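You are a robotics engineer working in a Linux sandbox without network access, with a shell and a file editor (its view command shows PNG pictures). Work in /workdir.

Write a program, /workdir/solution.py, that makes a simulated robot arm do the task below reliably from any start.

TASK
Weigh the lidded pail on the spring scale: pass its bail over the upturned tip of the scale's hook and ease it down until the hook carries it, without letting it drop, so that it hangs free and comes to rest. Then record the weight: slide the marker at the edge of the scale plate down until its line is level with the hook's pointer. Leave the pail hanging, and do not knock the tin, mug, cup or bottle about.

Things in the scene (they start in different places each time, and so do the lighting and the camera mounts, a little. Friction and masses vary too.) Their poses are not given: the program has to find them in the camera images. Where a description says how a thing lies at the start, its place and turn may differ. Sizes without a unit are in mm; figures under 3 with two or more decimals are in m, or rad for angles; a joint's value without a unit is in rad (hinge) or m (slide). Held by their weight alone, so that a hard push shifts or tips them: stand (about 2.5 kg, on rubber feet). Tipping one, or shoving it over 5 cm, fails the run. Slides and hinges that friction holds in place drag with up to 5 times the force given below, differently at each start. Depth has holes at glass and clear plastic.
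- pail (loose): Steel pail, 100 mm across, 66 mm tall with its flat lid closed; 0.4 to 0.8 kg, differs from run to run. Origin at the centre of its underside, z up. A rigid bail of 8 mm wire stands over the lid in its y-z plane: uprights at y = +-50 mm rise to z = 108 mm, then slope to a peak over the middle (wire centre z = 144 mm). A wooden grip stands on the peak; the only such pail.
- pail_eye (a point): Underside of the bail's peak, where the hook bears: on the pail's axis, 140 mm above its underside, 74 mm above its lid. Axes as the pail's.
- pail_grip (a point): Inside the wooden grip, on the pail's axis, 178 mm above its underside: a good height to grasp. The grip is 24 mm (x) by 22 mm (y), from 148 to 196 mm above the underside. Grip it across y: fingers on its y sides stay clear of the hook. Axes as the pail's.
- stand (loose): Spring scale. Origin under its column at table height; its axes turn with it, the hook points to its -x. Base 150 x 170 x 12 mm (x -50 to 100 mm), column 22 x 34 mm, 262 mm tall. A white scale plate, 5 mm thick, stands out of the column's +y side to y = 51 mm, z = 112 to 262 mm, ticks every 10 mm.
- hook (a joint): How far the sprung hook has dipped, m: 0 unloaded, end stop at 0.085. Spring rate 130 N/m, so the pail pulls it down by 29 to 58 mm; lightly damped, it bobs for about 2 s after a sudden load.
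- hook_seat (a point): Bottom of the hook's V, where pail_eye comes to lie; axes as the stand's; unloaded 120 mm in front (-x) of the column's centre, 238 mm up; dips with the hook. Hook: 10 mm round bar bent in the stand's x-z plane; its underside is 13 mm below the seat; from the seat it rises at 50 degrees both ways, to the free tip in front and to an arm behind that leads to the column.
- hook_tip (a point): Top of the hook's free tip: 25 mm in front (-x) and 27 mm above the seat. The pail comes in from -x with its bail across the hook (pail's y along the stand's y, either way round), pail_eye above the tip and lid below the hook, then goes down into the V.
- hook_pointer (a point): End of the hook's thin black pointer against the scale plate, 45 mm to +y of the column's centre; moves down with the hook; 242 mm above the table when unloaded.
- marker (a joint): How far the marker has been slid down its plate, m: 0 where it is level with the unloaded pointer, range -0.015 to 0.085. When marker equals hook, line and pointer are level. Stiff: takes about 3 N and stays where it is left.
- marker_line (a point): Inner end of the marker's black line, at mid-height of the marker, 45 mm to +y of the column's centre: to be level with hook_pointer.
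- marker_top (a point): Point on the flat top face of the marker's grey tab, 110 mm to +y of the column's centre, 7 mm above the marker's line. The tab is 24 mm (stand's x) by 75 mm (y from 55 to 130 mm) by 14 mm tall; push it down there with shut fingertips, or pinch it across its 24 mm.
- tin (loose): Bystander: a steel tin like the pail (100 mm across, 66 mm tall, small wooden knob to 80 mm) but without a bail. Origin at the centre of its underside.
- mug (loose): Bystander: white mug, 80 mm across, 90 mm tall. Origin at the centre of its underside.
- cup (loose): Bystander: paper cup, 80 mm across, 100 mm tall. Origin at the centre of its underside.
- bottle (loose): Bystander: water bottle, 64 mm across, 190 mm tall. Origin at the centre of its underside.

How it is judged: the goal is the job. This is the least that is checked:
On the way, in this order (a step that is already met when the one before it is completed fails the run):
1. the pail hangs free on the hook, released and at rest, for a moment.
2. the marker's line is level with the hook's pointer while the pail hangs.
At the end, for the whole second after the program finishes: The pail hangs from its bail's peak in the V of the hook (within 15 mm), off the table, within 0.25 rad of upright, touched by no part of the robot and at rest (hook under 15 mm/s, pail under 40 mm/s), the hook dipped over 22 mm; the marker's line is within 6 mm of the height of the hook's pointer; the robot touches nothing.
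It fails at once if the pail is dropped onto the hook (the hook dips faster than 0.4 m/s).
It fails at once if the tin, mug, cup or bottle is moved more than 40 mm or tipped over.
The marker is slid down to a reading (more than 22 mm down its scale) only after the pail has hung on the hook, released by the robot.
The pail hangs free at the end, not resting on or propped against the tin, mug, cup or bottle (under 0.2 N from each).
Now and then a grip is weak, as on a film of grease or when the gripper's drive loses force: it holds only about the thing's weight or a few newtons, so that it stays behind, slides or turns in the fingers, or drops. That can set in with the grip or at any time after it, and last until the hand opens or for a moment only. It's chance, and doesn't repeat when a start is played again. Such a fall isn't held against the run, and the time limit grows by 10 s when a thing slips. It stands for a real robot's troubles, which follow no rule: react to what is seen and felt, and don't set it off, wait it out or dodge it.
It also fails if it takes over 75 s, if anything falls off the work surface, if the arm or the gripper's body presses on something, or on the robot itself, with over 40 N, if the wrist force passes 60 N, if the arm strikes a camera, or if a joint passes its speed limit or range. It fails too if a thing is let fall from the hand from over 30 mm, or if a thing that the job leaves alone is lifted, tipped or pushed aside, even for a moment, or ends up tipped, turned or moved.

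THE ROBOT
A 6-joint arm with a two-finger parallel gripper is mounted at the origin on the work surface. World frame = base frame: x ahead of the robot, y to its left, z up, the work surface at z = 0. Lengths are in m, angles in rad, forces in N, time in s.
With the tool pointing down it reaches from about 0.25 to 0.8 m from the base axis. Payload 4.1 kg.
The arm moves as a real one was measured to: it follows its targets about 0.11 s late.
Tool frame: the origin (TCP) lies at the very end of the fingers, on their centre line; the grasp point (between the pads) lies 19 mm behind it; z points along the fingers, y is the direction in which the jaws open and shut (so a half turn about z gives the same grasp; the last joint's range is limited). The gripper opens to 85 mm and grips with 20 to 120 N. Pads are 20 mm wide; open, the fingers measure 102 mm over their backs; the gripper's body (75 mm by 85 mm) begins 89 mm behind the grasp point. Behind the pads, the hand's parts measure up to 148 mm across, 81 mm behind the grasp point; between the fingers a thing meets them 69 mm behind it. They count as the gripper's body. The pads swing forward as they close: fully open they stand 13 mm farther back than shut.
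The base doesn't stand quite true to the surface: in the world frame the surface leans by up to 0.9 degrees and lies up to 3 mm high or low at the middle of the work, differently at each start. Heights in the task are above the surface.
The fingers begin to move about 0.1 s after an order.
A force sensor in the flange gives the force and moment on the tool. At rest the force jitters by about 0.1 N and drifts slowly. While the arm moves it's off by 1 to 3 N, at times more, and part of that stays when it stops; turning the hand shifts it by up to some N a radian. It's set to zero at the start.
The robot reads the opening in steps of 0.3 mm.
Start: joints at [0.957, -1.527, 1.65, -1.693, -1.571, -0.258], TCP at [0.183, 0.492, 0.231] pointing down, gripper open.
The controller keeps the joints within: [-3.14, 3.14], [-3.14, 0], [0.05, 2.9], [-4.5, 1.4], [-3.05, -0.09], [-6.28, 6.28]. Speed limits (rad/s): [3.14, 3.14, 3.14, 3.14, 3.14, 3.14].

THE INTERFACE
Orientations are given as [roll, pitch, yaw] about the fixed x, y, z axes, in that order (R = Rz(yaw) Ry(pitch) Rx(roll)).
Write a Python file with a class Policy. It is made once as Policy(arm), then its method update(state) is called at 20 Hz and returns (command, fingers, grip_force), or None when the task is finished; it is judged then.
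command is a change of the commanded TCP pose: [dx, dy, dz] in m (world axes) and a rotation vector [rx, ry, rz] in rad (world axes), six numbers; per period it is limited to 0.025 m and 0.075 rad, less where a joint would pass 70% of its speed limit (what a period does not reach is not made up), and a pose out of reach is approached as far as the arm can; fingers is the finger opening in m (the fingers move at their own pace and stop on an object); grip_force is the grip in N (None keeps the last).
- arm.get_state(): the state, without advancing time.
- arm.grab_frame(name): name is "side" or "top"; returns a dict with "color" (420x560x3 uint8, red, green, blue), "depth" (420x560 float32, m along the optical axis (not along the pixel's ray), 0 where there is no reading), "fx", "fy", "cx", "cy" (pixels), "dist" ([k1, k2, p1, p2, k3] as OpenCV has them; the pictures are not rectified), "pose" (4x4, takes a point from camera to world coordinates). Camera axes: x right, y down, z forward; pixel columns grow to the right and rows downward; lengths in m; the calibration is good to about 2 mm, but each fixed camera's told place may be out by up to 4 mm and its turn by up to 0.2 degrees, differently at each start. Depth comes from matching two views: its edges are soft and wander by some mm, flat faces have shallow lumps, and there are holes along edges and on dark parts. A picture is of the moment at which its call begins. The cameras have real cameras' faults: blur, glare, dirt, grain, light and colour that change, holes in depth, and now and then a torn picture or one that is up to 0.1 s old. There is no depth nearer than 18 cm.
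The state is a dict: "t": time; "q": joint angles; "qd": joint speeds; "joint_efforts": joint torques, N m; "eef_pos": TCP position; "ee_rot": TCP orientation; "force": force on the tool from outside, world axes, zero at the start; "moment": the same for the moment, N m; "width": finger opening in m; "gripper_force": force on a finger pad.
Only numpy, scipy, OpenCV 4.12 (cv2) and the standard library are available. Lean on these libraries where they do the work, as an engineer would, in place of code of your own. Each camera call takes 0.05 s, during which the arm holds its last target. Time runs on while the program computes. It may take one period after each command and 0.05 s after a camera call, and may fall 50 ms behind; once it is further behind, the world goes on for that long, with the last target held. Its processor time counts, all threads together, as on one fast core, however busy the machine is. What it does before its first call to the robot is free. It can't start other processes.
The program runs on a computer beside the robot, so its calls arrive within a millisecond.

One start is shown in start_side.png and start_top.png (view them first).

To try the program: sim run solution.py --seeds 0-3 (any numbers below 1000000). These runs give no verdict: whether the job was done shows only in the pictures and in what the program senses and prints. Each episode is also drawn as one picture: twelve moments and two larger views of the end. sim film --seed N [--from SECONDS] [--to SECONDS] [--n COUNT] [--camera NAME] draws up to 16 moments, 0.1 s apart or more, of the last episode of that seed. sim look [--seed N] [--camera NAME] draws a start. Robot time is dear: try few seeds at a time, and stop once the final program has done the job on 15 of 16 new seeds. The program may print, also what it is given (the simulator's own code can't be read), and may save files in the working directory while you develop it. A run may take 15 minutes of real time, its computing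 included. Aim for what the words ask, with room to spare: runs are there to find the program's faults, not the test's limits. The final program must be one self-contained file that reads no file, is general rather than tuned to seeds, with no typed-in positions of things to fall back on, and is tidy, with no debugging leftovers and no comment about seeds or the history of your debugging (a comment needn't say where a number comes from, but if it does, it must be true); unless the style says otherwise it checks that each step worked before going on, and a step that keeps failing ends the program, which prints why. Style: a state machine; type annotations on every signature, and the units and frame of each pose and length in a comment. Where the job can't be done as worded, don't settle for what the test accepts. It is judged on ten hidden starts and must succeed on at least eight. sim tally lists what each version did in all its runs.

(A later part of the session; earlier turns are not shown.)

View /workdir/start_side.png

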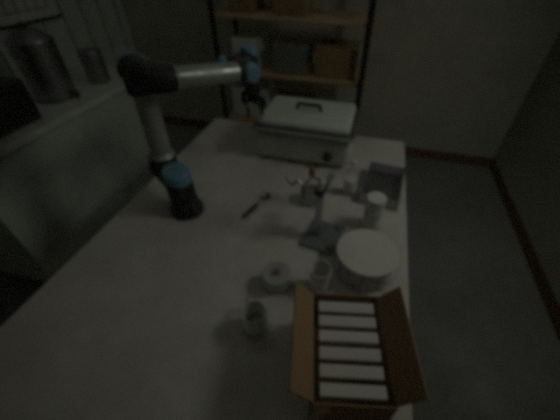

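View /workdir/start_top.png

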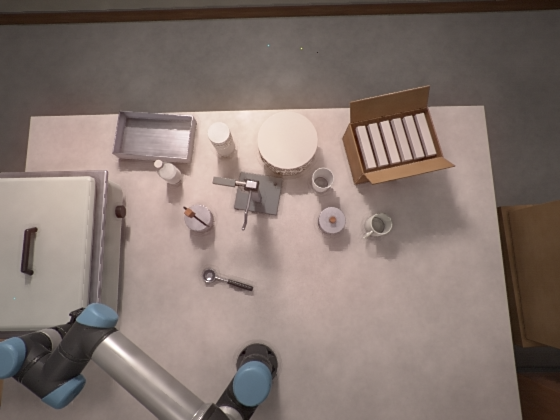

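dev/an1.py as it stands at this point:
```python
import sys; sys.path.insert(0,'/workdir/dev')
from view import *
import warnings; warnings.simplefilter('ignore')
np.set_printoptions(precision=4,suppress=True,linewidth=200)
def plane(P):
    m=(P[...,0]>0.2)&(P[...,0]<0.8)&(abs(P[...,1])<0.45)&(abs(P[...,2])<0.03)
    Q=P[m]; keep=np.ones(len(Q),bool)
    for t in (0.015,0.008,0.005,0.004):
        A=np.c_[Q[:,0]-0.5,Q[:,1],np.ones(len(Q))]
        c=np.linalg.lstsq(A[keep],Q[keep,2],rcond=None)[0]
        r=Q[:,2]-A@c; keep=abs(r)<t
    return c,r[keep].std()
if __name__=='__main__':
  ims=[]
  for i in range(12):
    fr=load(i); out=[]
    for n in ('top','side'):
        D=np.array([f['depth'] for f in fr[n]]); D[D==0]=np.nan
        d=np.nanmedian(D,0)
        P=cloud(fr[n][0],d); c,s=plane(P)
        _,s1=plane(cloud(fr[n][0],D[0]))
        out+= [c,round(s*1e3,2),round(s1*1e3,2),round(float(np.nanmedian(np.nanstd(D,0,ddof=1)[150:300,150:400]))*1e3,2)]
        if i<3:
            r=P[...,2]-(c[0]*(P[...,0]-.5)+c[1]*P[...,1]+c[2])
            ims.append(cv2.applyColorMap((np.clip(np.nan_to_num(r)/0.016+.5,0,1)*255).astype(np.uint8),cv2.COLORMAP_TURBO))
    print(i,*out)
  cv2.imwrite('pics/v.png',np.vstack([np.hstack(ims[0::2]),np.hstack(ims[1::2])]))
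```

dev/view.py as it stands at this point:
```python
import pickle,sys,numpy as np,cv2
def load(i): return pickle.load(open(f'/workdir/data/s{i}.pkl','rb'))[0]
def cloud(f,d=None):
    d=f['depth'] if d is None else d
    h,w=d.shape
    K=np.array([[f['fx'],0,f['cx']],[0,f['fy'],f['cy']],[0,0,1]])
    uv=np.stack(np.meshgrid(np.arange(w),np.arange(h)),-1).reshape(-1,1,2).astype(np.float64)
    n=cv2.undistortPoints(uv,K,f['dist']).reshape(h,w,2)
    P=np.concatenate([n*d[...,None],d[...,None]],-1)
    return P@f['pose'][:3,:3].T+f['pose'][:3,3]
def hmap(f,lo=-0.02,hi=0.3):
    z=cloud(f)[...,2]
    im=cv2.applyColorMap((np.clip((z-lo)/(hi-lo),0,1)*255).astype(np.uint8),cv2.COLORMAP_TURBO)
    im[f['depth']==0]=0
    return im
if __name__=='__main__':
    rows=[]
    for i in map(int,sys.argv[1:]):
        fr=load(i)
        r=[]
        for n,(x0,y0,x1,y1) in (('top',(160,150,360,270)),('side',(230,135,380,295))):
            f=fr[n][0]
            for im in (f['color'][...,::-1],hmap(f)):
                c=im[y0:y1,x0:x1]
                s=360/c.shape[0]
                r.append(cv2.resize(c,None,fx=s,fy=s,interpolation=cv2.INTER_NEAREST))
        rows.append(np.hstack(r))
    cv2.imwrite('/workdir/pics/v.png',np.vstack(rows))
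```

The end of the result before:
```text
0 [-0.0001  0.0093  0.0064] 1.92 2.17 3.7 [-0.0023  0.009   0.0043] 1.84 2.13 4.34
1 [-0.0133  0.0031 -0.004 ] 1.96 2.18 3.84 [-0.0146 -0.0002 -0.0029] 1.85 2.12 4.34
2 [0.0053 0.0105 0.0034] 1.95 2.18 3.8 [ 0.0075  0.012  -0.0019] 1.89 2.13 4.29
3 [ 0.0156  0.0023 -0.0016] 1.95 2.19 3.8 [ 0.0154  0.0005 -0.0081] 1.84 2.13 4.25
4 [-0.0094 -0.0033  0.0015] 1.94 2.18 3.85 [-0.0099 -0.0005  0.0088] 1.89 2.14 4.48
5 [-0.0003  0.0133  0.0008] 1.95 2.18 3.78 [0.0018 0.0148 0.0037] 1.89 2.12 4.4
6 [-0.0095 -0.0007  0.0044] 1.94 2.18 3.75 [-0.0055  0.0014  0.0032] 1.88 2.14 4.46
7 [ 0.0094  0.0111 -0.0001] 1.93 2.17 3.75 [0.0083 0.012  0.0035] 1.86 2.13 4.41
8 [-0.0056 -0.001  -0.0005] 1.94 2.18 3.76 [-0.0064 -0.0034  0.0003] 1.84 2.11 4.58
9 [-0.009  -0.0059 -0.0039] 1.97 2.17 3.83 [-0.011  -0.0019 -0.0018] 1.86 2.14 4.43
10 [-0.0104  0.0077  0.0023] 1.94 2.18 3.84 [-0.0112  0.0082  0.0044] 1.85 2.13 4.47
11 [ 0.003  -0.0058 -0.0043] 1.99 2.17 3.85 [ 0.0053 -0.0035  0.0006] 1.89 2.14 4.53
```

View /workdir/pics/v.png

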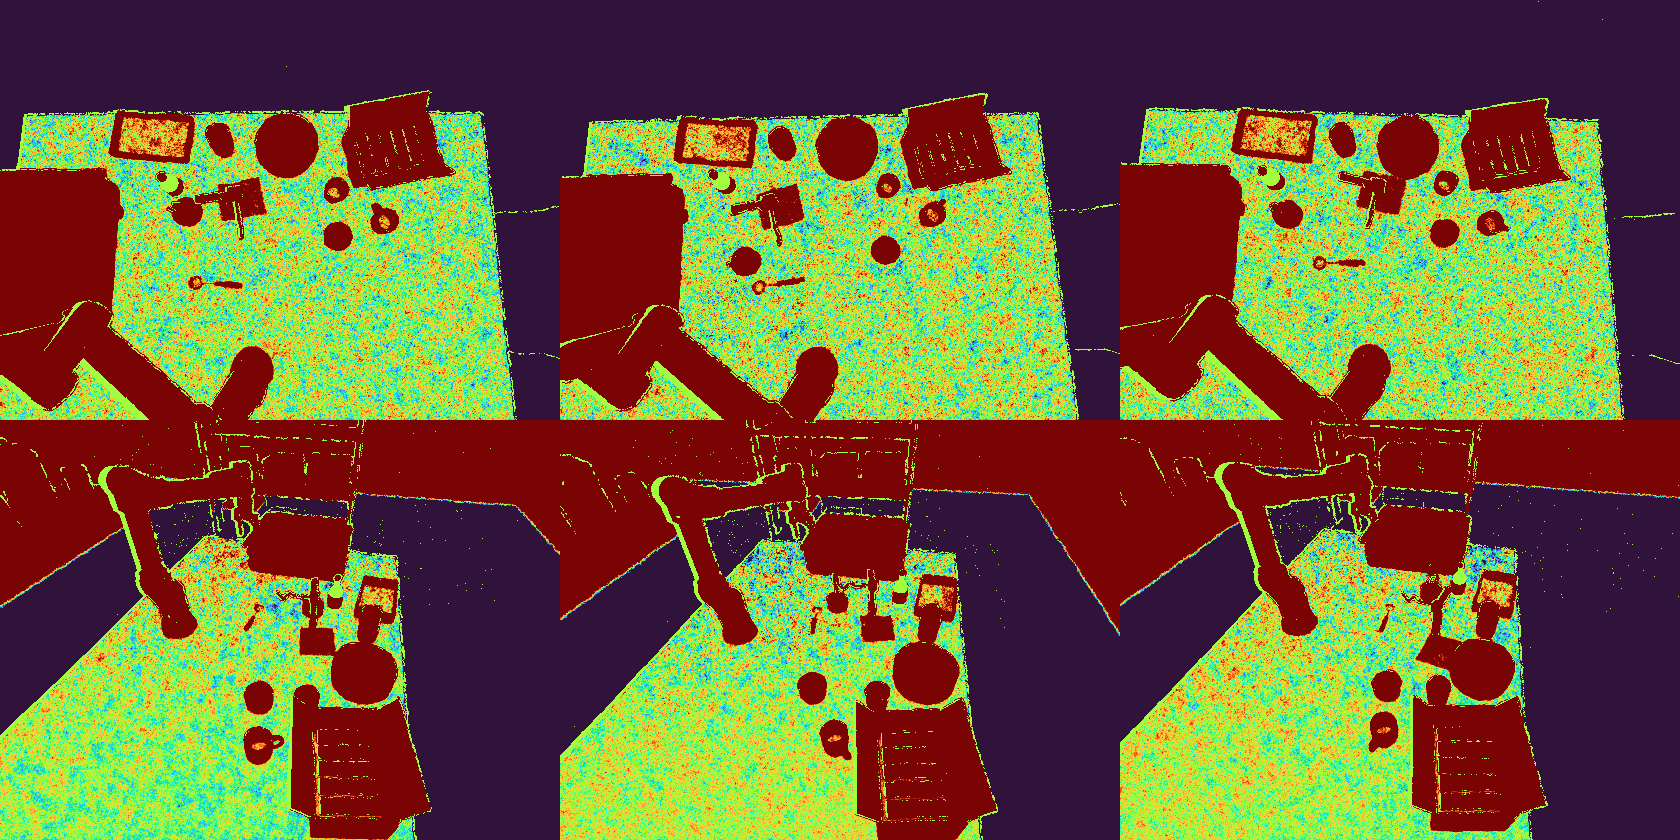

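```bash
cd /workdir; cat > dev/an2.py <<'E'
import sys; sys.path.insert(0,'/workdir/dev')
from an1 import *
from scipy.spatial import cKDTree
def pts(fr,n):
    D=np.array([f['depth'] for f in fr[n]]); D[D==0]=np.nan
    d=np.nanmedian(D,0); d[np.isfinite(D).sum(0)<2]=np.nan
    P=cloud(fr[n][0],d); c,s=plane(P)
    P=P[np.isfinite(d)]
    h=P[:,2]-(c[0]*(P[:,0]-.5)+c[1]*P[:,1]+c[2])
    Q=np.c_[P[:,0]+c[0]*h,P[:,1]+c[1]*h,h]
    return Q[(Q[:,0]>0.25)&(Q[:,0]<0.85)&(abs(Q[:,1])<0.4)]
def model():
    L=[[x,0] for x in np.arange(-.145,0,.002)]+[[x,y] for x in (-.008,0,.008) for y in np.arange(-.015,.13,.003)]
    return np.array(L)
def rot(a): return np.array([[np.cos(a),-np.sin(a)],[np.sin(a),np.cos(a)]])
from scipy.optimize import least_squares
T=cKDTree(model())
def fit(Q):
    S=Q[(Q[:,2]>0.225)&(Q[:,2]<0.29)&(Q[:,0]<0.75)&(abs(Q[:,1])<0.35)]
    c=np.median(S[S[:,2]>0.258,:2],0)
    r=least_squares(lambda p:T.query((S[:,:2]-p[:2])@rot(p[2]))[0],[*c,0],loss='cauchy',f_scale=.004,x_scale=[1,1,10])
    return r.x
def scat(sets,ax,lim,s=2500):
    (a0,a1),(b0,b1)=lim
    im=np.full((int((b1-b0)*s),int((a1-a0)*s),3),255,np.uint8)
    for v in np.arange(-0.5,0.5,0.01):
        col=(150,)*3 if abs(round(v*100))%5==0 else (230,)*3
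        cv2.line(im,(int((v-a0)*s),0),(int((v-a0)*s),9999),col); cv2.line(im,(0,int((b1-v)*s)),(9999,int((b1-v)*s)),col)
    for Q,col in sets:
        for p in Q: cv2.circle(im,(int((p[ax[0]]-a0)*s),int((b1-p[ax[1]])*s)),1,col,-1)
    return im
if __name__=='__main__':
  A=[];B=[]
  for i in range(12):
    fr=load(i); Q=pts(fr,'top'); p=fit(Q); Q2=pts(fr,'side'); p2=fit(Q2)
    G=Q[(Q[:,2]>0.175)&(Q[:,2]<0.21)]; g=G[(G[:,0]<0.62)]; g=g[np.linalg.norm(g[:,:2]-p[:2],axis=1)>0.08]; g=np.median(g,0)
    print(i,p,p2-p,'grip',g,'rel',(g[:2]-p[:2])@rot(p[2]))
    for q,pp,L in((Q,p,A),(Q2,p2,B)):
        q=np.c_[(q[:,:2]-pp[:2])@rot(pp[2]),q[:,2]]
        L.append(q[(q[:,2]>0.2)&(abs(q[:,0])<0.17)&(abs(q[:,1])<0.15)])
  A=np.vstack(A);B=np.vstack(B)
  r=[]
  for X,col in((A,(0,0,255)),(B,(255,0,0))):
    r.append(np.vstack([scat([(X,col)],(0,1),((-.2,.1),(-.05,.15))),scat([(X[abs(X[:,1])<0.012],col)],(0,2),((-.2,.1),(.2,.3))),scat([(X[abs(X[:,0])<0.02],col)],(1,2),((-.1,.2),(.2,.3)))]))
  cv2.imwrite('pics/v.png',np.hstack(r))
E
python3 dev/an2.py
```

View /workdir/pics/v.png

```text
0 [0.6073 0.0423 0.1506] [-0.0048 -0.0046  0.0041] grip [0.5756 0.2448 0.1925] rel [-0.001  0.205]
1 [0.5832 0.1416 0.1979] [ 0.004  -0.0121 -0.0457] grip [0.3936 0.2656 0.194 ] rel [-0.1616  0.1588]
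2 [ 0.6344 -0.0258 -0.2442] [ 0.0043 -0.0002 -0.0029] grip [0.5593 0.3229 0.193 ] rel [-0.1572  0.3202]
3 [ 0.5904 -0.0399 -0.1964] [ 0.0063 -0.001  -0.0015] grip [ 0.568  -0.2548  0.1912] rel [ 0.0199 -0.2151]
4 [0.6036 0.0245 0.1653] [-0.0011 -0.0061  0.0022] grip [0.5185 0.2024 0.1915] rel [-0.0547  0.1895]
5 [ 0.5629 -0.0509  0.1296] [ 0.0024 -0.0047 -0.0005] grip [ 0.4734 -0.2173  0.1924] rel [-0.1102 -0.1535]
6 [ 0.6085 -0.0392 -0.1476] [ 0.008  -0.0001 -0.0224] grip [0.5545 0.1613 0.1925] rel [-0.0829  0.1904]
7 [ 0.6525  0.1346 -0.1609] [ 0.0009 -0.0038 -0.0048] grip [0.4498 0.1466 0.1905] rel [-0.202  -0.0206]
8 [0.6253 0.1082 0.1077] [ 0.0017 -0.0099 -0.0186] grip [ 0.4791 -0.3725  0.1913] rel [-0.197  -0.4622]
9 [0.5781 0.0848 0.1073] [-0.0097 -0.0009 -0.0184] grip [ 0.5757 -0.3034  0.1931] rel [-0.044  -0.3857]
10 [ 0.5819 -0.0462 -0.1983] [ 0.0004  0.0019 -0.0179] grip [0.4235 0.2189 0.1909] rel [-0.2074  0.2287]
11 [ 0.5492  0.0958 -0.2436] [ 0.0064 -0.0057 -0.0461] grip [ 0.3946 -0.3338  0.1915] rel [-0.0464 -0.4541]
```

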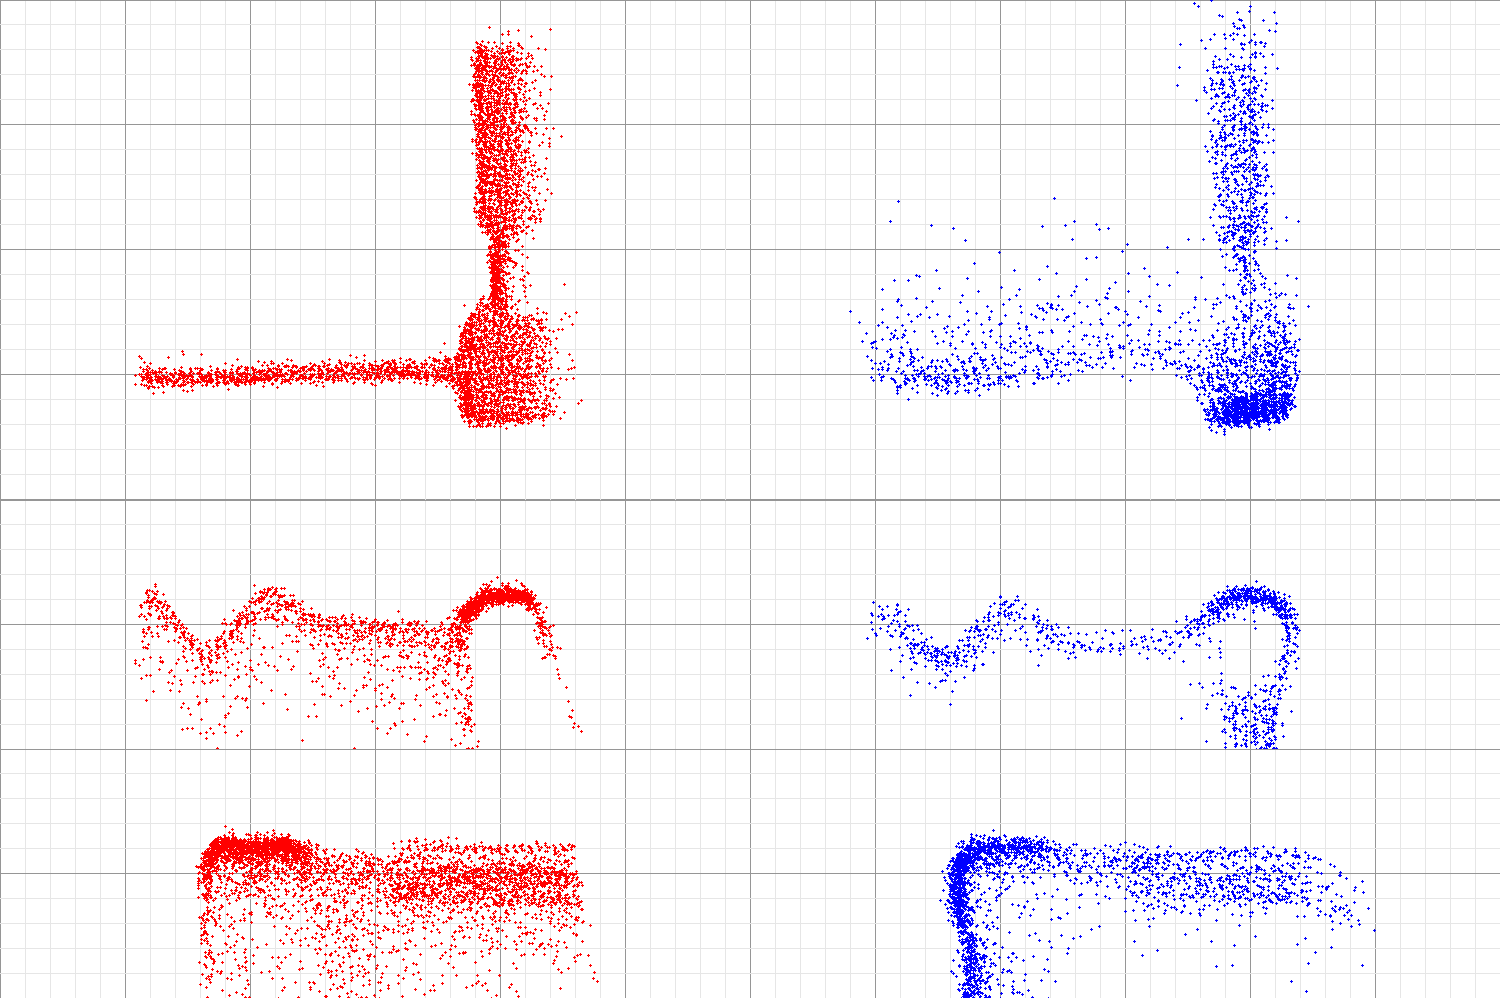

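```bash
cd /workdir; cat > dev/perc.py <<'E'
from __future__ import annotations

from dataclasses import dataclass, replace
from enum import Enum, auto
from typing import Any, Callable, Generator, Optional

import cv2
import numpy as np
from scipy import ndimage
from scipy.optimize import least_squares
from scipy.spatial import cKDTree
from scipy.spatial.transform import Rotation

Array = np.ndarray

# Pail: m, pail frame (origin at the centre of the underside, bail in the y-z plane).
PAIL_RADIUS = 0.050
LID_Z = 0.066
EYE_Z = 0.140
GRASP_Z = 0.178
GRIP_CENTRE = np.array([0.0, 0.0, 0.172])
GRIP_HALF = np.array([0.012, 0.011, 0.024])
GRIP_WIDTH = 0.022
WIRE_RADIUS = 0.004
BAIL_LINE = np.array([[0, -0.05, 0.066], [0, -0.05, 0.108], [0, 0, 0.144], [0, 0.05, 0.108], [0, 0.05, 0.066]])

# Scale: m, stand frame (origin under the column on the table, hook towards -x), hook unloaded.
SEAT = np.array([-0.120, 0.0, 0.238])
TIP_Z = 0.265
COLUMN_TOP = 0.262
HOOK_LINE = np.array([[-0.145, 0, 0.260], [-0.120, 0, 0.230], [-0.095, 0, 0.260], [-0.075, 0, 0.242], [-0.011, 0, 0.242]])
HOOK_RADIUS = 0.005
TAB_Y = (0.055, 0.130)
TAB_HALF_HEIGHT = 0.007
TAB_TOP_AT_ZERO = 0.249
SPRING_RATE = 130.0  # N/m

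# Map of the work surface: m, table frame.
CELL = 0.004
MAP_LOW = np.array([0.15, -0.60])
MAP_SHAPE = (175, 300)


@dataclass(frozen=True)
class Pose:
    """A frame: its origin `p` (m) and its axes `rot`, both in the parent frame."""

    p: Array
    rot: Rotation

    def to_parent(self, points: Array) -> Array:
        return self.rot.apply(points) + self.p

    def to_local(self, points: Array) -> Array:
        return self.rot.inv().apply(points - self.p)

    def then(self, child: Pose) -> Pose:
        return Pose(self.to_parent(child.p), self.rot * child.rot)

    def inverse(self) -> Pose:
        return Pose(-self.rot.inv().apply(self.p), self.rot.inv())

    def shifted(self, offset: Array) -> Pose:
        return Pose(self.p + offset, self.rot)

    @property
    def yaw(self) -> float:
        axis = self.rot.apply([0.0, 1.0, 0.0])
        return float(np.arctan2(-axis[0], axis[1]))

    @property
    def tilt(self) -> float:
        return float(np.arccos(np.clip(self.rot.apply([0.0, 0.0, 1.0])[2], -1.0, 1.0)))


def upright(p: Any, yaw: float) -> Pose:
    return Pose(np.array(p, float), Rotation.from_euler("z", yaw))


def sample_line(line: Array, step: float) -> Array:
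    return np.vstack([np.linspace(a, b, int(np.linalg.norm(b - a) / step) + 2) for a, b in zip(line, line[1:])])


def distance_to_line(points: Array, line: Array) -> Array:
    start, span = line[:-1], np.diff(line, axis=0)
    offset = points[:, None] - start
    along = np.clip((offset * span).sum(2) / (span**2).sum(1), 0.0, 1.0)
    return np.linalg.norm(offset - along[..., None] * span, axis=2).min(1)


def distance_to_box(excess: Array) -> Array:
    return np.linalg.norm(np.maximum(excess, 0.0), axis=1) + np.minimum(excess.max(1), 0.0)


@dataclass(frozen=True)
class Cloud:
    points: Array
    smooth: Array
    eye: Array


class Camera:
    def __init__(self, arm: Any, name: str) -> None:
        self.arm, self.name = arm, name
        self.rays = None
        self.table = None
        self.shift = np.zeros(3)

    def look(self, count: int) -> Cloud:
        frames = [self.arm.grab_frame(self.name) for _ in range(count)]
        depth = merge_depths(np.array([f["depth"] for f in frames]))
        if self.rays is None:
            self.rays = pixel_rays(frames[0])
        eye = frames[0]["pose"][:3, 3]
        valid = depth > 0
        kernel = np.ones((3, 3), np.uint8)
        smooth = cv2.dilate(depth, kernel) - cv2.erode(depth, kernel) < 0.025
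        world = eye + self.rays[valid] * depth[valid, None]
        inside = (np.abs(world - [0.5, 0.0, 0.2]) < [0.36, 0.6, 0.24]).all(1)
        world = world[inside]
        if self.table is None:
            self.table = fit_table(world)
        return Cloud(self.table.to_local(world) + self.shift, smooth[valid][inside], self.table.to_local(eye) + self.shift)


def merge_depths(stack: Array) -> Array:
    count = (stack > 0).sum(0)
    middle = np.minimum(len(stack) - count + count // 2, len(stack) - 1)
    median = np.take_along_axis(np.sort(stack, axis=0), middle[None], 0)
    agree = (stack > 0) & (np.abs(stack - median) < 0.015)
    votes = agree.sum(0)
    mean = (stack * agree).sum(0) / np.maximum(votes, 1)
    return np.where(votes >= max(1, round(0.4 * len(stack))), mean, 0.0).astype(np.float32)


def pixel_rays(frame: dict[str, Any]) -> Array:
    rows, cols = frame["depth"].shape
    matrix = np.array([[frame["fx"], 0, frame["cx"]], [0, frame["fy"], frame["cy"]], [0, 0, 1]])
    pixels = np.stack(np.meshgrid(np.arange(cols), np.arange(rows)), -1).reshape(-1, 1, 2).astype(np.float32)
    flat = cv2.undistortPoints(pixels, matrix, np.asarray(frame["dist"])).reshape(rows, cols, 2)
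    return np.dstack([flat, np.ones((rows, cols))]) @ frame["pose"][:3, :3].T


def fit_table(world: Array) -> Pose:
    near = world[(np.abs(world[:, 2]) < 0.025) & (np.abs(world[:, :2] - [0.5, 0.0]) < [0.3, 0.45]).all(1)]
    design = np.c_[near[:, :2], np.ones(len(near))]
    keep = np.ones(len(near), bool)
    for band in (0.012, 0.007, 0.005, 0.005, 0.005):
        plane = np.linalg.lstsq(design[keep], near[keep, 2], rcond=None)[0]
        keep = np.abs(near[:, 2] - design @ plane) < band
    return Pose(np.array([0.0, 0.0, plane[2]]), Rotation.from_rotvec([plane[1], -plane[0], 0.0]))


def to_cells(points: Array) -> tuple[Array, Array]:
    cells = np.clip(np.rint((points[..., :2] - MAP_LOW) / CELL).astype(int), 0, np.array(MAP_SHAPE) - 1)
    return cells[..., 0], cells[..., 1]


def occupancy(points: Array, low: float, high: float) -> Array:
    grid = np.zeros(MAP_SHAPE, np.float32)
    grid[to_cells(points[(points[:, 2] > low) & (points[:, 2] < high)])] = 1.0
    return cv2.morphologyEx(grid, cv2.MORPH_CLOSE, np.ones((2, 2), np.uint8), anchor=(-1, -1)) if False else grid


def best_cell(score: Array) -> tuple[float, Array]:
    cell = np.unravel_index(np.argmax(score), score.shape)
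    return float(score[cell]), MAP_LOW + CELL * np.array(cell)


def detect_stand(points: Array):
    """Match the L of hook, column and tab."""
    grid = occupancy(points, 0.222, 0.275)
    reach = np.arange(-44, 45) * CELL
    x, y = np.meshgrid(reach, reach, indexing="ij")
    outline = np.array([[HOOK_LINE[0, 0], 0.0], [0.0, 0.0], [0.0, TAB_Y[1]]])
    gap = distance_to_line(np.c_[x.ravel(), y.ravel()], outline).reshape(x.shape)
    on = (gap < 0.007) | (np.hypot(x, y) < 0.016)
    off = (gap > 0.022) & (gap < 0.04) & (np.hypot(x, y) > 0.035)
    template = (on / on.sum() - 2.0 * off / off.sum()).astype(np.float32)
    best = (-1.0, None, 0.0)
    for degrees in range(-90, 91, 4):
        turned = cv2.warpAffine(template, cv2.getRotationMatrix2D((44, 44), degrees, 1.0), template.shape)
        score, place = best_cell(cv2.filter2D(grid, -1, turned, borderType=cv2.BORDER_CONSTANT))
        if score > best[0]:
            best = (score, place, np.radians(degrees))
    return best[0], upright([*best[1], 0.0], best[2])


def sight_miss(points: Array, eye: Array, line: Array) -> Array:
    """How far the sight lines through points pass a polyline, m."""
    axis = line.mean(0) - eye
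    axis /= np.linalg.norm(axis)
    def flatten(q):
        d = q - eye
        return d * (((line.mean(0) - eye) @ axis) / (d @ axis))[:, None]
    return distance_to_line(flatten(points), flatten(line))


def tab_height(cloud: Cloud, stand: Pose):
    local = stand.to_local(cloud.points)
    on = (np.abs(local[:, 0]) < 0.006) & (local[:, 1] > TAB_Y[0] + 0.012) & (local[:, 1] < TAB_Y[1] - 0.008) & (local[:, 2] > 0.15) & (local[:, 2] < 0.275) & cloud.smooth
    return (float(np.median(local[on, 2])) if on.sum() > 5 else None), on.sum()


def refine_stand(cloud: Cloud, guess: Pose, tab_top: float, free_yaw: bool):
    tab = np.array([[0.0, y, tab_top - TAB_HALF_HEIGHT] for y in (TAB_Y[0], TAB_Y[1] + 0.01)])
    column = np.array([[0.0, 0.0, 0.03], [0.0, 0.0, 0.2]])
    pose = guess
    for gate in (0.022, 0.016, 0.016):
        local, eye = pose.to_local(cloud.points), pose.to_local(cloud.eye)
        near = (np.abs(local[:, :2]) < 0.19).all(1) & (local[:, 2] > 0.19)
        local, pts = local[near], cloud.points[near]
        parts = []
        m = (sight_miss(local, eye, HOOK_LINE) < gate * 0.75) & (local[:, 0] < -0.035) & (distance_to_line(local, HOOK_LINE) < 0.04)
        parts.append((pts[m], HOOK_LINE, 1.0))
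        if free_yaw:
            m = (sight_miss(local, eye, tab) < gate * 1.2) & (local[:, 1] > TAB_Y[0] + 0.005) & (distance_to_line(local, tab) < 0.04)
            parts.append((pts[m], tab, 0.4))
        def make(x):
            return upright([x[0], x[1], 0.0], x[2] if free_yaw else guess.yaw)
        def residual(x):
            s = make(x)
            return np.concatenate([w * sight_miss(p, cloud.eye, s.to_parent(l)) for p, l, w in parts])
        x0 = [*pose.p[:2], pose.yaw][: 3 if free_yaw else 2]
        r = least_squares(residual, x0, loss="soft_l1", f_scale=0.005, x_scale=[1, 1, 10][: len(x0)], max_nfev=30)
        pose = make(r.x)
    return pose, [len(p[0]) for p in parts]


def pail_distance(local: Array) -> Array:
    body = distance_to_box(np.c_[np.hypot(local[:, 0], local[:, 1]) - PAIL_RADIUS, np.abs(local[:, 2] - LID_Z / 2) - LID_Z / 2])
    return body


def detect_pail(points: Array):
    def disc(r):
        n = int(r / CELL)
        k = (np.hypot(*np.mgrid[-n:n + 1, -n:n + 1]) * CELL <= r).astype(np.float32)
        return k / k.sum()
    f = lambda g, r: cv2.filter2D(g, -1, disc(r), borderType=cv2.BORDER_CONSTANT)
    lid = f(occupancy(points, LID_Z - 0.01, LID_Z + 0.01), PAIL_RADIUS)
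    grip = f(occupancy(points, 0.165, 0.205), 0.014)
    around = f(occupancy(points, 0.165, 0.205), 0.045)
    score = lid * (grip - around)
    s, p = best_cell(score)
    score[np.hypot(*(np.indices(MAP_SHAPE) * CELL + (MAP_LOW - p)[:, None, None])) < 0.06] = 0
    return s, p, best_cell(score)[0]
E
cat > dev/t1.py <<'E'
import sys,time; sys.path.insert(0,'/workdir/dev')
from perc import *
from view import load
np.set_printoptions(precision=4,suppress=True,linewidth=200)
class Fake:
    def __init__(s,fr): s.fr=fr; s.i=0
    def grab_frame(s,n): s.i+=1; return s.fr[n][s.i%len(s.fr[n])]
if __name__=='__main__':
 for i in range(12):
    a=Fake(load(i)); t=time.process_time()
    T,S=Camera(a,'top'),Camera(a,'side'); ct,cs=T.look(4),S.look(4); t1=time.process_time()
    allp=np.vstack([ct.points,cs.points[cs.smooth]])
    sc,st=detect_stand(ct.points); sc2,st2=detect_stand(np.vstack([ct.points,cs.points])); t2=time.process_time()
    h,n=tab_height(ct,st)
    s1,n1=refine_stand(ct,st,h,True); h,n=tab_height(ct,s1)
    s2,n2=refine_stand(cs,s1,h,False); t3=time.process_time()
    l=s1.to_local(ct.points); m=(abs(l[:,0])<0.007)&(abs(l[:,1])<0.01)&(l[:,2]>.2)
    print(i,'%.2f %.2f'%(sc,sc2),s1.p[:2],'%.3f %.3f'%(s1.yaw,st.yaw),(s2.p-s1.p)[:2]*1e3,n1,n2,'tab %.4f'%h,n,'col %.4f'%np.median(l[m,2]),[np.round(v,3) for v in detect_pail(allp)],np.diff([t,t1,t2,t3]).round(2))
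E
python3 dev/t1.py
```

```text
0 0.75 0.81 [0.6093 0.0456] 0.179 0.175 [-7.5877 -1.5723] [80, 126] [40] tab 0.2392 49 col 0.2610 [np.float64(0.41), array([0.578, 0.248]), np.float64(0.067)] [0.63 0.74 0.27]
1 0.76 0.80 [0.5864 0.1463] 0.239 0.244 [ 0.9378 -6.9631] [82, 129] [43] tab 0.2458 51 col 0.2616 [np.float64(0.511), array([0.394, 0.268]), np.float64(0.075)] [0.55 0.69 0.18]
2 0.72 0.80 [ 0.6381 -0.0228] -0.207 -0.244 [-3.6575  4.4057] [75, 121] [44] tab 0.2410 48 col 0.2611 [np.float64(0.475), array([0.562, 0.324]), np.float64(0.082)] [0.51 0.69 0.33]
3 0.76 0.81 [ 0.5932 -0.0379] -0.172 -0.175 [0.9885 4.1945] [73, 134] [46] tab 0.2458 53 col 0.2612 [np.float64(0.611), array([ 0.57 , -0.256]), np.float64(0.07)] [0.48 0.65 0.17]
4 0.77 0.79 [0.6055 0.0272] 0.191 0.175 [-1.8693 -2.7803] [73, 135] [48] tab 0.2483 56 col 0.2607 [np.float64(0.445), array([0.518, 0.204]), np.float64(0.077)] [0.54 0.74 0.19]
5 0.78 0.85 [ 0.564  -0.0488] 0.152 0.175 [ 2.1756 -2.329 ] [78, 130] [53] tab 0.2520 56 col 0.2617 [np.float64(0.459), array([ 0.478, -0.224]), np.float64(0.073)] [0.53 0.69 0.26]
6 0.77 0.80 [ 0.6114 -0.0368] -0.118 -0.105 [2.1285 6.3821] [86, 139] [54] tab 0.2603 57 col 0.2620 [np.float64(0.395), array([0.554, 0.164]), np.float64(0.075)] [0.53 0.68 0.23]
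7 0.73 0.75 [0.6565 0.139 ] -0.123 -0.175 [-4.3443  1.4051] [76, 137] [32] tab 0.2509 55 col 0.2615 [np.float64(0.494), array([0.45 , 0.148]), np.float64(0.074)] [0.49 0.73 0.26]
8 0.73 0.79 [0.6263 0.1107] 0.137 0.105 [ 1.3567 -7.7812] [67, 138] [36] tab 0.2604 54 col 0.2624 [np.float64(0.766), array([ 0.478, -0.38 ]), np.float64(0.075)] [0.55 0.68 0.2 ]
9 0.75 0.77 [0.5814 0.0891] 0.146 0.175 [-15.5361   3.4936] [78, 129] [45] tab 0.2415 52 col 0.2634 [np.float64(0.498), array([ 0.578, -0.308]), np.float64(0.066)] [0.59 0.74 0.17]
10 0.77 0.81 [ 0.5836 -0.0443] -0.176 -0.175 [-3.9872  6.975 ] [69, 134] [53] tab 0.2539 49 col 0.2615 [np.float64(0.421), array([0.422, 0.224]), np.float64(0.086)] [0.46 0.64 0.18]
11 0.70 0.75 [0.5533 0.099 ] -0.207 -0.244 [0.9516 1.7102] [73, 123] [34] tab 0.2499 52 col 0.2628 [np.float64(0.685), array([ 0.398, -0.34 ]), np.float64(0.076)] [0.47 0.61 0.18]
```

```bash
cd /workdir; cat >> dev/perc.py <<'E'


def body_distance(local: Array) -> Array:
    return distance_to_box(np.c_[np.hypot(local[:, 0], local[:, 1]) - PAIL_RADIUS, np.abs(local[:, 2] - LID_Z / 2) - LID_Z / 2])

GRIP_LINE = np.array([[0, 0, 0.152], [0, 0, 0.190]])

def bail_yaw(clouds, centre):
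    yaws = np.radians(np.arange(-90, 90, 3))
    votes = np.zeros(len(yaws))
    for cloud in clouds:
        local = cloud.points - centre
        r = np.hypot(local[:, 0], local[:, 1])
        pts = cloud.points[(r > 0.018) & (r < 0.07) & (local[:, 2] > LID_Z + 0.018) & (local[:, 2] < 0.15)]
        for k, yaw in enumerate(yaws):
            if len(pts):
                votes[k] += np.exp(-(sight_miss(pts, cloud.eye, upright(centre, yaw).to_parent(BAIL_LINE)) / 0.005) ** 2).sum()
    return yaws[np.argmax(votes)], votes


def fit_pail(clouds, guess, mode, body=True, bail=True):
    pose = guess
    for gate in (0.02, 0.01, 0.008):
        bodies, wires, grips = [], [], []
        for cloud in clouds:
            near = np.linalg.norm(cloud.points - pose.to_parent(np.array([0, 0, 0.1])), axis=1) < 0.14
            pts, smooth = cloud.points[near], cloud.smooth[near]
            local, eye = pose.to_local(pts), pose.to_local(cloud.eye)
            d = body_distance(local)
            if body: bodies.append(pts[(np.abs(d) < gate) & smooth & (pts[:, 2] > 0.018)])
            if bail:
                above = (local[:, 2] > LID_Z + 0.018)
                m = above & (local[:, 2] < 0.15) & (np.abs(local[:, 1]) > 0.018) & (sight_miss(local, eye, BAIL_LINE) < gate + 0.002) & (distance_to_line(local, BAIL_LINE) < 0.03)
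                wires.append((pts[m], cloud.eye))
                m = (local[:, 2] > 0.15) & (sight_miss(local, eye, GRIP_LINE) < gate + 0.012) & (distance_to_line(local, GRIP_LINE) < 0.03)
                grips.append((pts[m], cloud.eye))
        B = np.vstack(bodies) if body else np.zeros((0, 3))
        base = pose
        def make(x):
            full = np.zeros(6); full[mode] = x
            return Pose(base.p + full[:3], base.rot * Rotation.from_rotvec(full[3:] * 10))
        def residual(x):
            p = make(x)
            return np.concatenate([body_distance(p.to_local(B))] + [sight_miss(q, e, p.to_parent(BAIL_LINE)) for q, e in wires] + [0.5 * sight_miss(q, e, p.to_parent(GRIP_LINE)) for q, e in grips])
        r = least_squares(residual, np.zeros(len(mode)), loss="soft_l1", f_scale=0.004, x_scale=0.001, diff_step=None, max_nfev=15)
        pose = make(r.x)
    return pose, (len(B), [len(w[0]) for w in wires], [len(w[0]) for w in grips])
E
cat > dev/t2.py <<'E'
from t1 import *
for i in range(12):
    a=Fake(load(i))
    T,S=Camera(a,'top'),Camera(a,'side'); ct,cs=T.look(4),S.look(4)
    sc,st=detect_stand(ct.points)
    h,n=tab_height(ct,st)
    s1,n1=refine_stand(ct,st,h,True)
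    s2,n2=refine_stand(cs,s1,h,False)
    d=s1.p-s2.p; cs=Cloud(cs.points+d,cs.smooth,cs.eye+d)
    _,p,_=detect_pail(np.vstack([ct.points,cs.points[cs.smooth]])); c=np.r_[p,0]
    t=time.process_time()
    y,v=bail_yaw([ct,cs],c)
    g=upright(c,y)
    A,nA=fit_pail([ct,cs],g,[0,1,5]); t=time.process_time()-t
    Tt,_=fit_pail([ct],g,[0,1,5])
    Ss,nS=fit_pail([cs],g,[0,1,2],bail=False)
    S5,nS=fit_pail([cs],g,[0,1,2,3,4],bail=False)
    T5,nT=fit_pail([ct],A,[2],bail=False)
    print(i,'%.2f'%t,A.p[:2],'yaw %.2f %.2f %.2f'%(y,A.yaw,Tt.yaw),nA,'top',((Tt.p-A.p)*1e3).round(1)[:2],'side-top',((Ss.p-Tt.p)*1e3).round(1),nS[0],'tilt %.3f'%S5.tilt,'ztop %.1f'%(T5.p[2]*1e3))
E
cd dev; python3 t2.py
```

```text
0 0.22 [0.5782 0.2519] yaw -0.05 -0.07 -0.07 (339, [48, 0], [61, 3]) top [-0.5 -1.5] side-top [1.1 2.3 1.1] 50 tilt 0.054 ztop -0.2
1 0.24 [0.3958 0.2715] yaw 0.21 0.18 0.21 (476, [40, 19], [65, 37]) top [-1.5  1.3] side-top [ 3.3 -1.  -0.9] 183 tilt 0.055 ztop 0.1
2 0.22 [0.5623 0.3259] yaw -0.47 -0.45 -0.45 (435, [30, 7], [64, 39]) top [1.2 2.1] side-top [-4.3 -3.5 -0.3] 166 tilt 0.046 ztop -0.3
3 0.30 [ 0.5678 -0.2558] yaw 0.68 0.71 0.71 (676, [36, 49], [49, 94]) top [ 3.4 -2.5] side-top [-2.5  2.5 -0.3] 429 tilt 0.008 ztop 0.1
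4 0.22 [0.5201 0.207 ] yaw -0.26 -0.31 -0.29 (451, [33, 18], [57, 43]) top [-1.1  3. ] side-top [ 2.1 -3.3  1. ] 206 tilt 0.006 ztop 0.7
5 0.23 [ 0.4745 -0.2186] yaw 0.63 0.61 0.60 (586, [42, 19], [47, 78]) top [ 1.1 -0.9] side-top [-1.   1.  -0.2] 338 tilt 0.010 ztop -0.7
6 0.29 [0.558  0.1661] yaw -0.21 -0.18 -0.16 (351, [33, 20], [56, 44]) top [-1.5 -0.3] side-top [11.  -2.7  3.6] 81 tilt 0.023 ztop 1.0
7 0.28 [0.451  0.1503] yaw 0.10 0.10 0.09 (494, [40, 11], [60, 47]) top [-1.  -1.1] side-top [2.6 1.5 0.5] 230 tilt 0.005 ztop 0.8
8 0.29 [ 0.4757 -0.3706] yaw -0.47 -0.46 -0.44 (836, [40, 60], [55, 98]) top [ 2.7 -8.7] side-top [-4.7  9.1  0.5] 548 tilt 0.005 ztop 0.2
9 0.23 [ 0.5843 -0.3093] yaw 0.31 0.31 0.24 (585, [39, 32], [50, 68]) top [-4.2  1.1] side-top [10.1 -1.3  0.9] 336 tilt 0.040 ztop 0.8
10 0.29 [0.4226 0.2246] yaw 0.16 0.17 0.16 (355, [41, 8], [55, 33]) top [ 0.7 -1.3] side-top [0.8 1.9 1.2] 79 tilt 0.102 ztop 0.7
11 0.25 [ 0.3979 -0.3378] yaw -0.42 -0.44 -0.47 (788, [42, 45], [49, 86]) top [-1.9  0.6] side-top [ 2.8 -0.2 -0.3] 524 tilt 0.037 ztop 0.4
```

```bash
cd /workdir/dev; cat > t3.py <<'E'
from t1 import *
from view import hmap
def proj(f,cam,pts):
    w=cam.table.to_parent(pts-cam.shift)
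    c=(w-f['pose'][:3,3])@f['pose'][:3,:3]
    K=np.array([[f['fx'],0,f['cx']],[0,f['fy'],f['cy']],[0,0,1]])
    return cv2.projectPoints(c,np.zeros(3),np.zeros(3),K,f['dist'])[0].reshape(-1,2)
a_=np.linspace(0,2*np.pi,40)
CIRC=np.c_[.05*np.cos(a_),.05*np.sin(a_),a_*0+.066]
def box(x0,x1,y0,y1,z): return np.array([[x0,y0,z],[x1,y0,z],[x1,y1,z],[x0,y1,z],[x0,y0,z]])
def tile(fs,cam,lines,half=32,s=7):
    f=dict(fs[0]); f['depth']=merge_depths(np.array([g['depth'] for g in fs]))
    col=np.mean([g['color'] for g in fs],0)
    uv=[proj(f,cam,l) for l in lines]; al=np.vstack(uv); c=((al.min(0)+al.max(0))/2).astype(int)
    out=[]
    for k,im in enumerate((col[...,::-1],hmap(f))):
        im=im[c[1]-half:c[1]+half,c[0]-half:c[0]+half]
        if k==0: im=((im-im.min())/(im.max()-im.min())*255).astype(np.uint8)
        im=cv2.resize(im,None,fx=s,fy=s,interpolation=cv2.INTER_NEAREST if k else cv2.INTER_CUBIC)
        for u in uv: cv2.polylines(im,[((u-c+half+.5)*s).astype(np.int32)],False,(255,0,255) if k==0 else (255,255,255),1)
        out.append(im)
    return np.hstack(out)
def standlines(s,h): return [s.to_parent(l) for l in (HOOK_LINE,box(-.012,.012,.055,.13,h),box(-.011,.011,-.017,.017,.262),box(-.05,.1,-.085,.085,.012))]
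def paillines(p): return [p.to_parent(l) for l in (CIRC,BAIL_LINE,box(-.012,.012,-.011,.011,.196))]
if __name__=='__main__':
 rows=[]
 for i in map(int,sys.argv[1:]):
    fr=load(i);a=Fake(fr)
    T,S=Camera(a,'top'),Camera(a,'side'); ct,cs=T.look(4),S.look(4)
    sc,st=detect_stand(ct.points)
    h,n=tab_height(ct,st)
    s1,n1=refine_stand(ct,st,h,True)
    s2,n2=refine_stand(cs,s1,h,False)
    _,p,_=detect_pail(np.vstack([ct.points,cs.points[cs.smooth]])); c=np.r_[p,0]
    y,v=bail_yaw([ct,cs],c)
    g=upright(c,y)
    Tt,_=fit_pail([ct],g,[0,1,5])
    Ss,nS=fit_pail([cs],Tt,[0,1,2],bail=False)
    rows.append(np.hstack([tile(fr['top'],T,standlines(s1,h),40,6),tile(fr['side'],S,standlines(s2,h),48,5)]))
    rows.append(np.hstack([tile(fr['top'],T,paillines(Tt),24,10),tile(fr['side'],S,paillines(Ss),40,6)]))
 cv2.imwrite('../pics/v.png',np.vstack(rows))
E
python3 t3.py 8 9
```

View /workdir/pics/v.png

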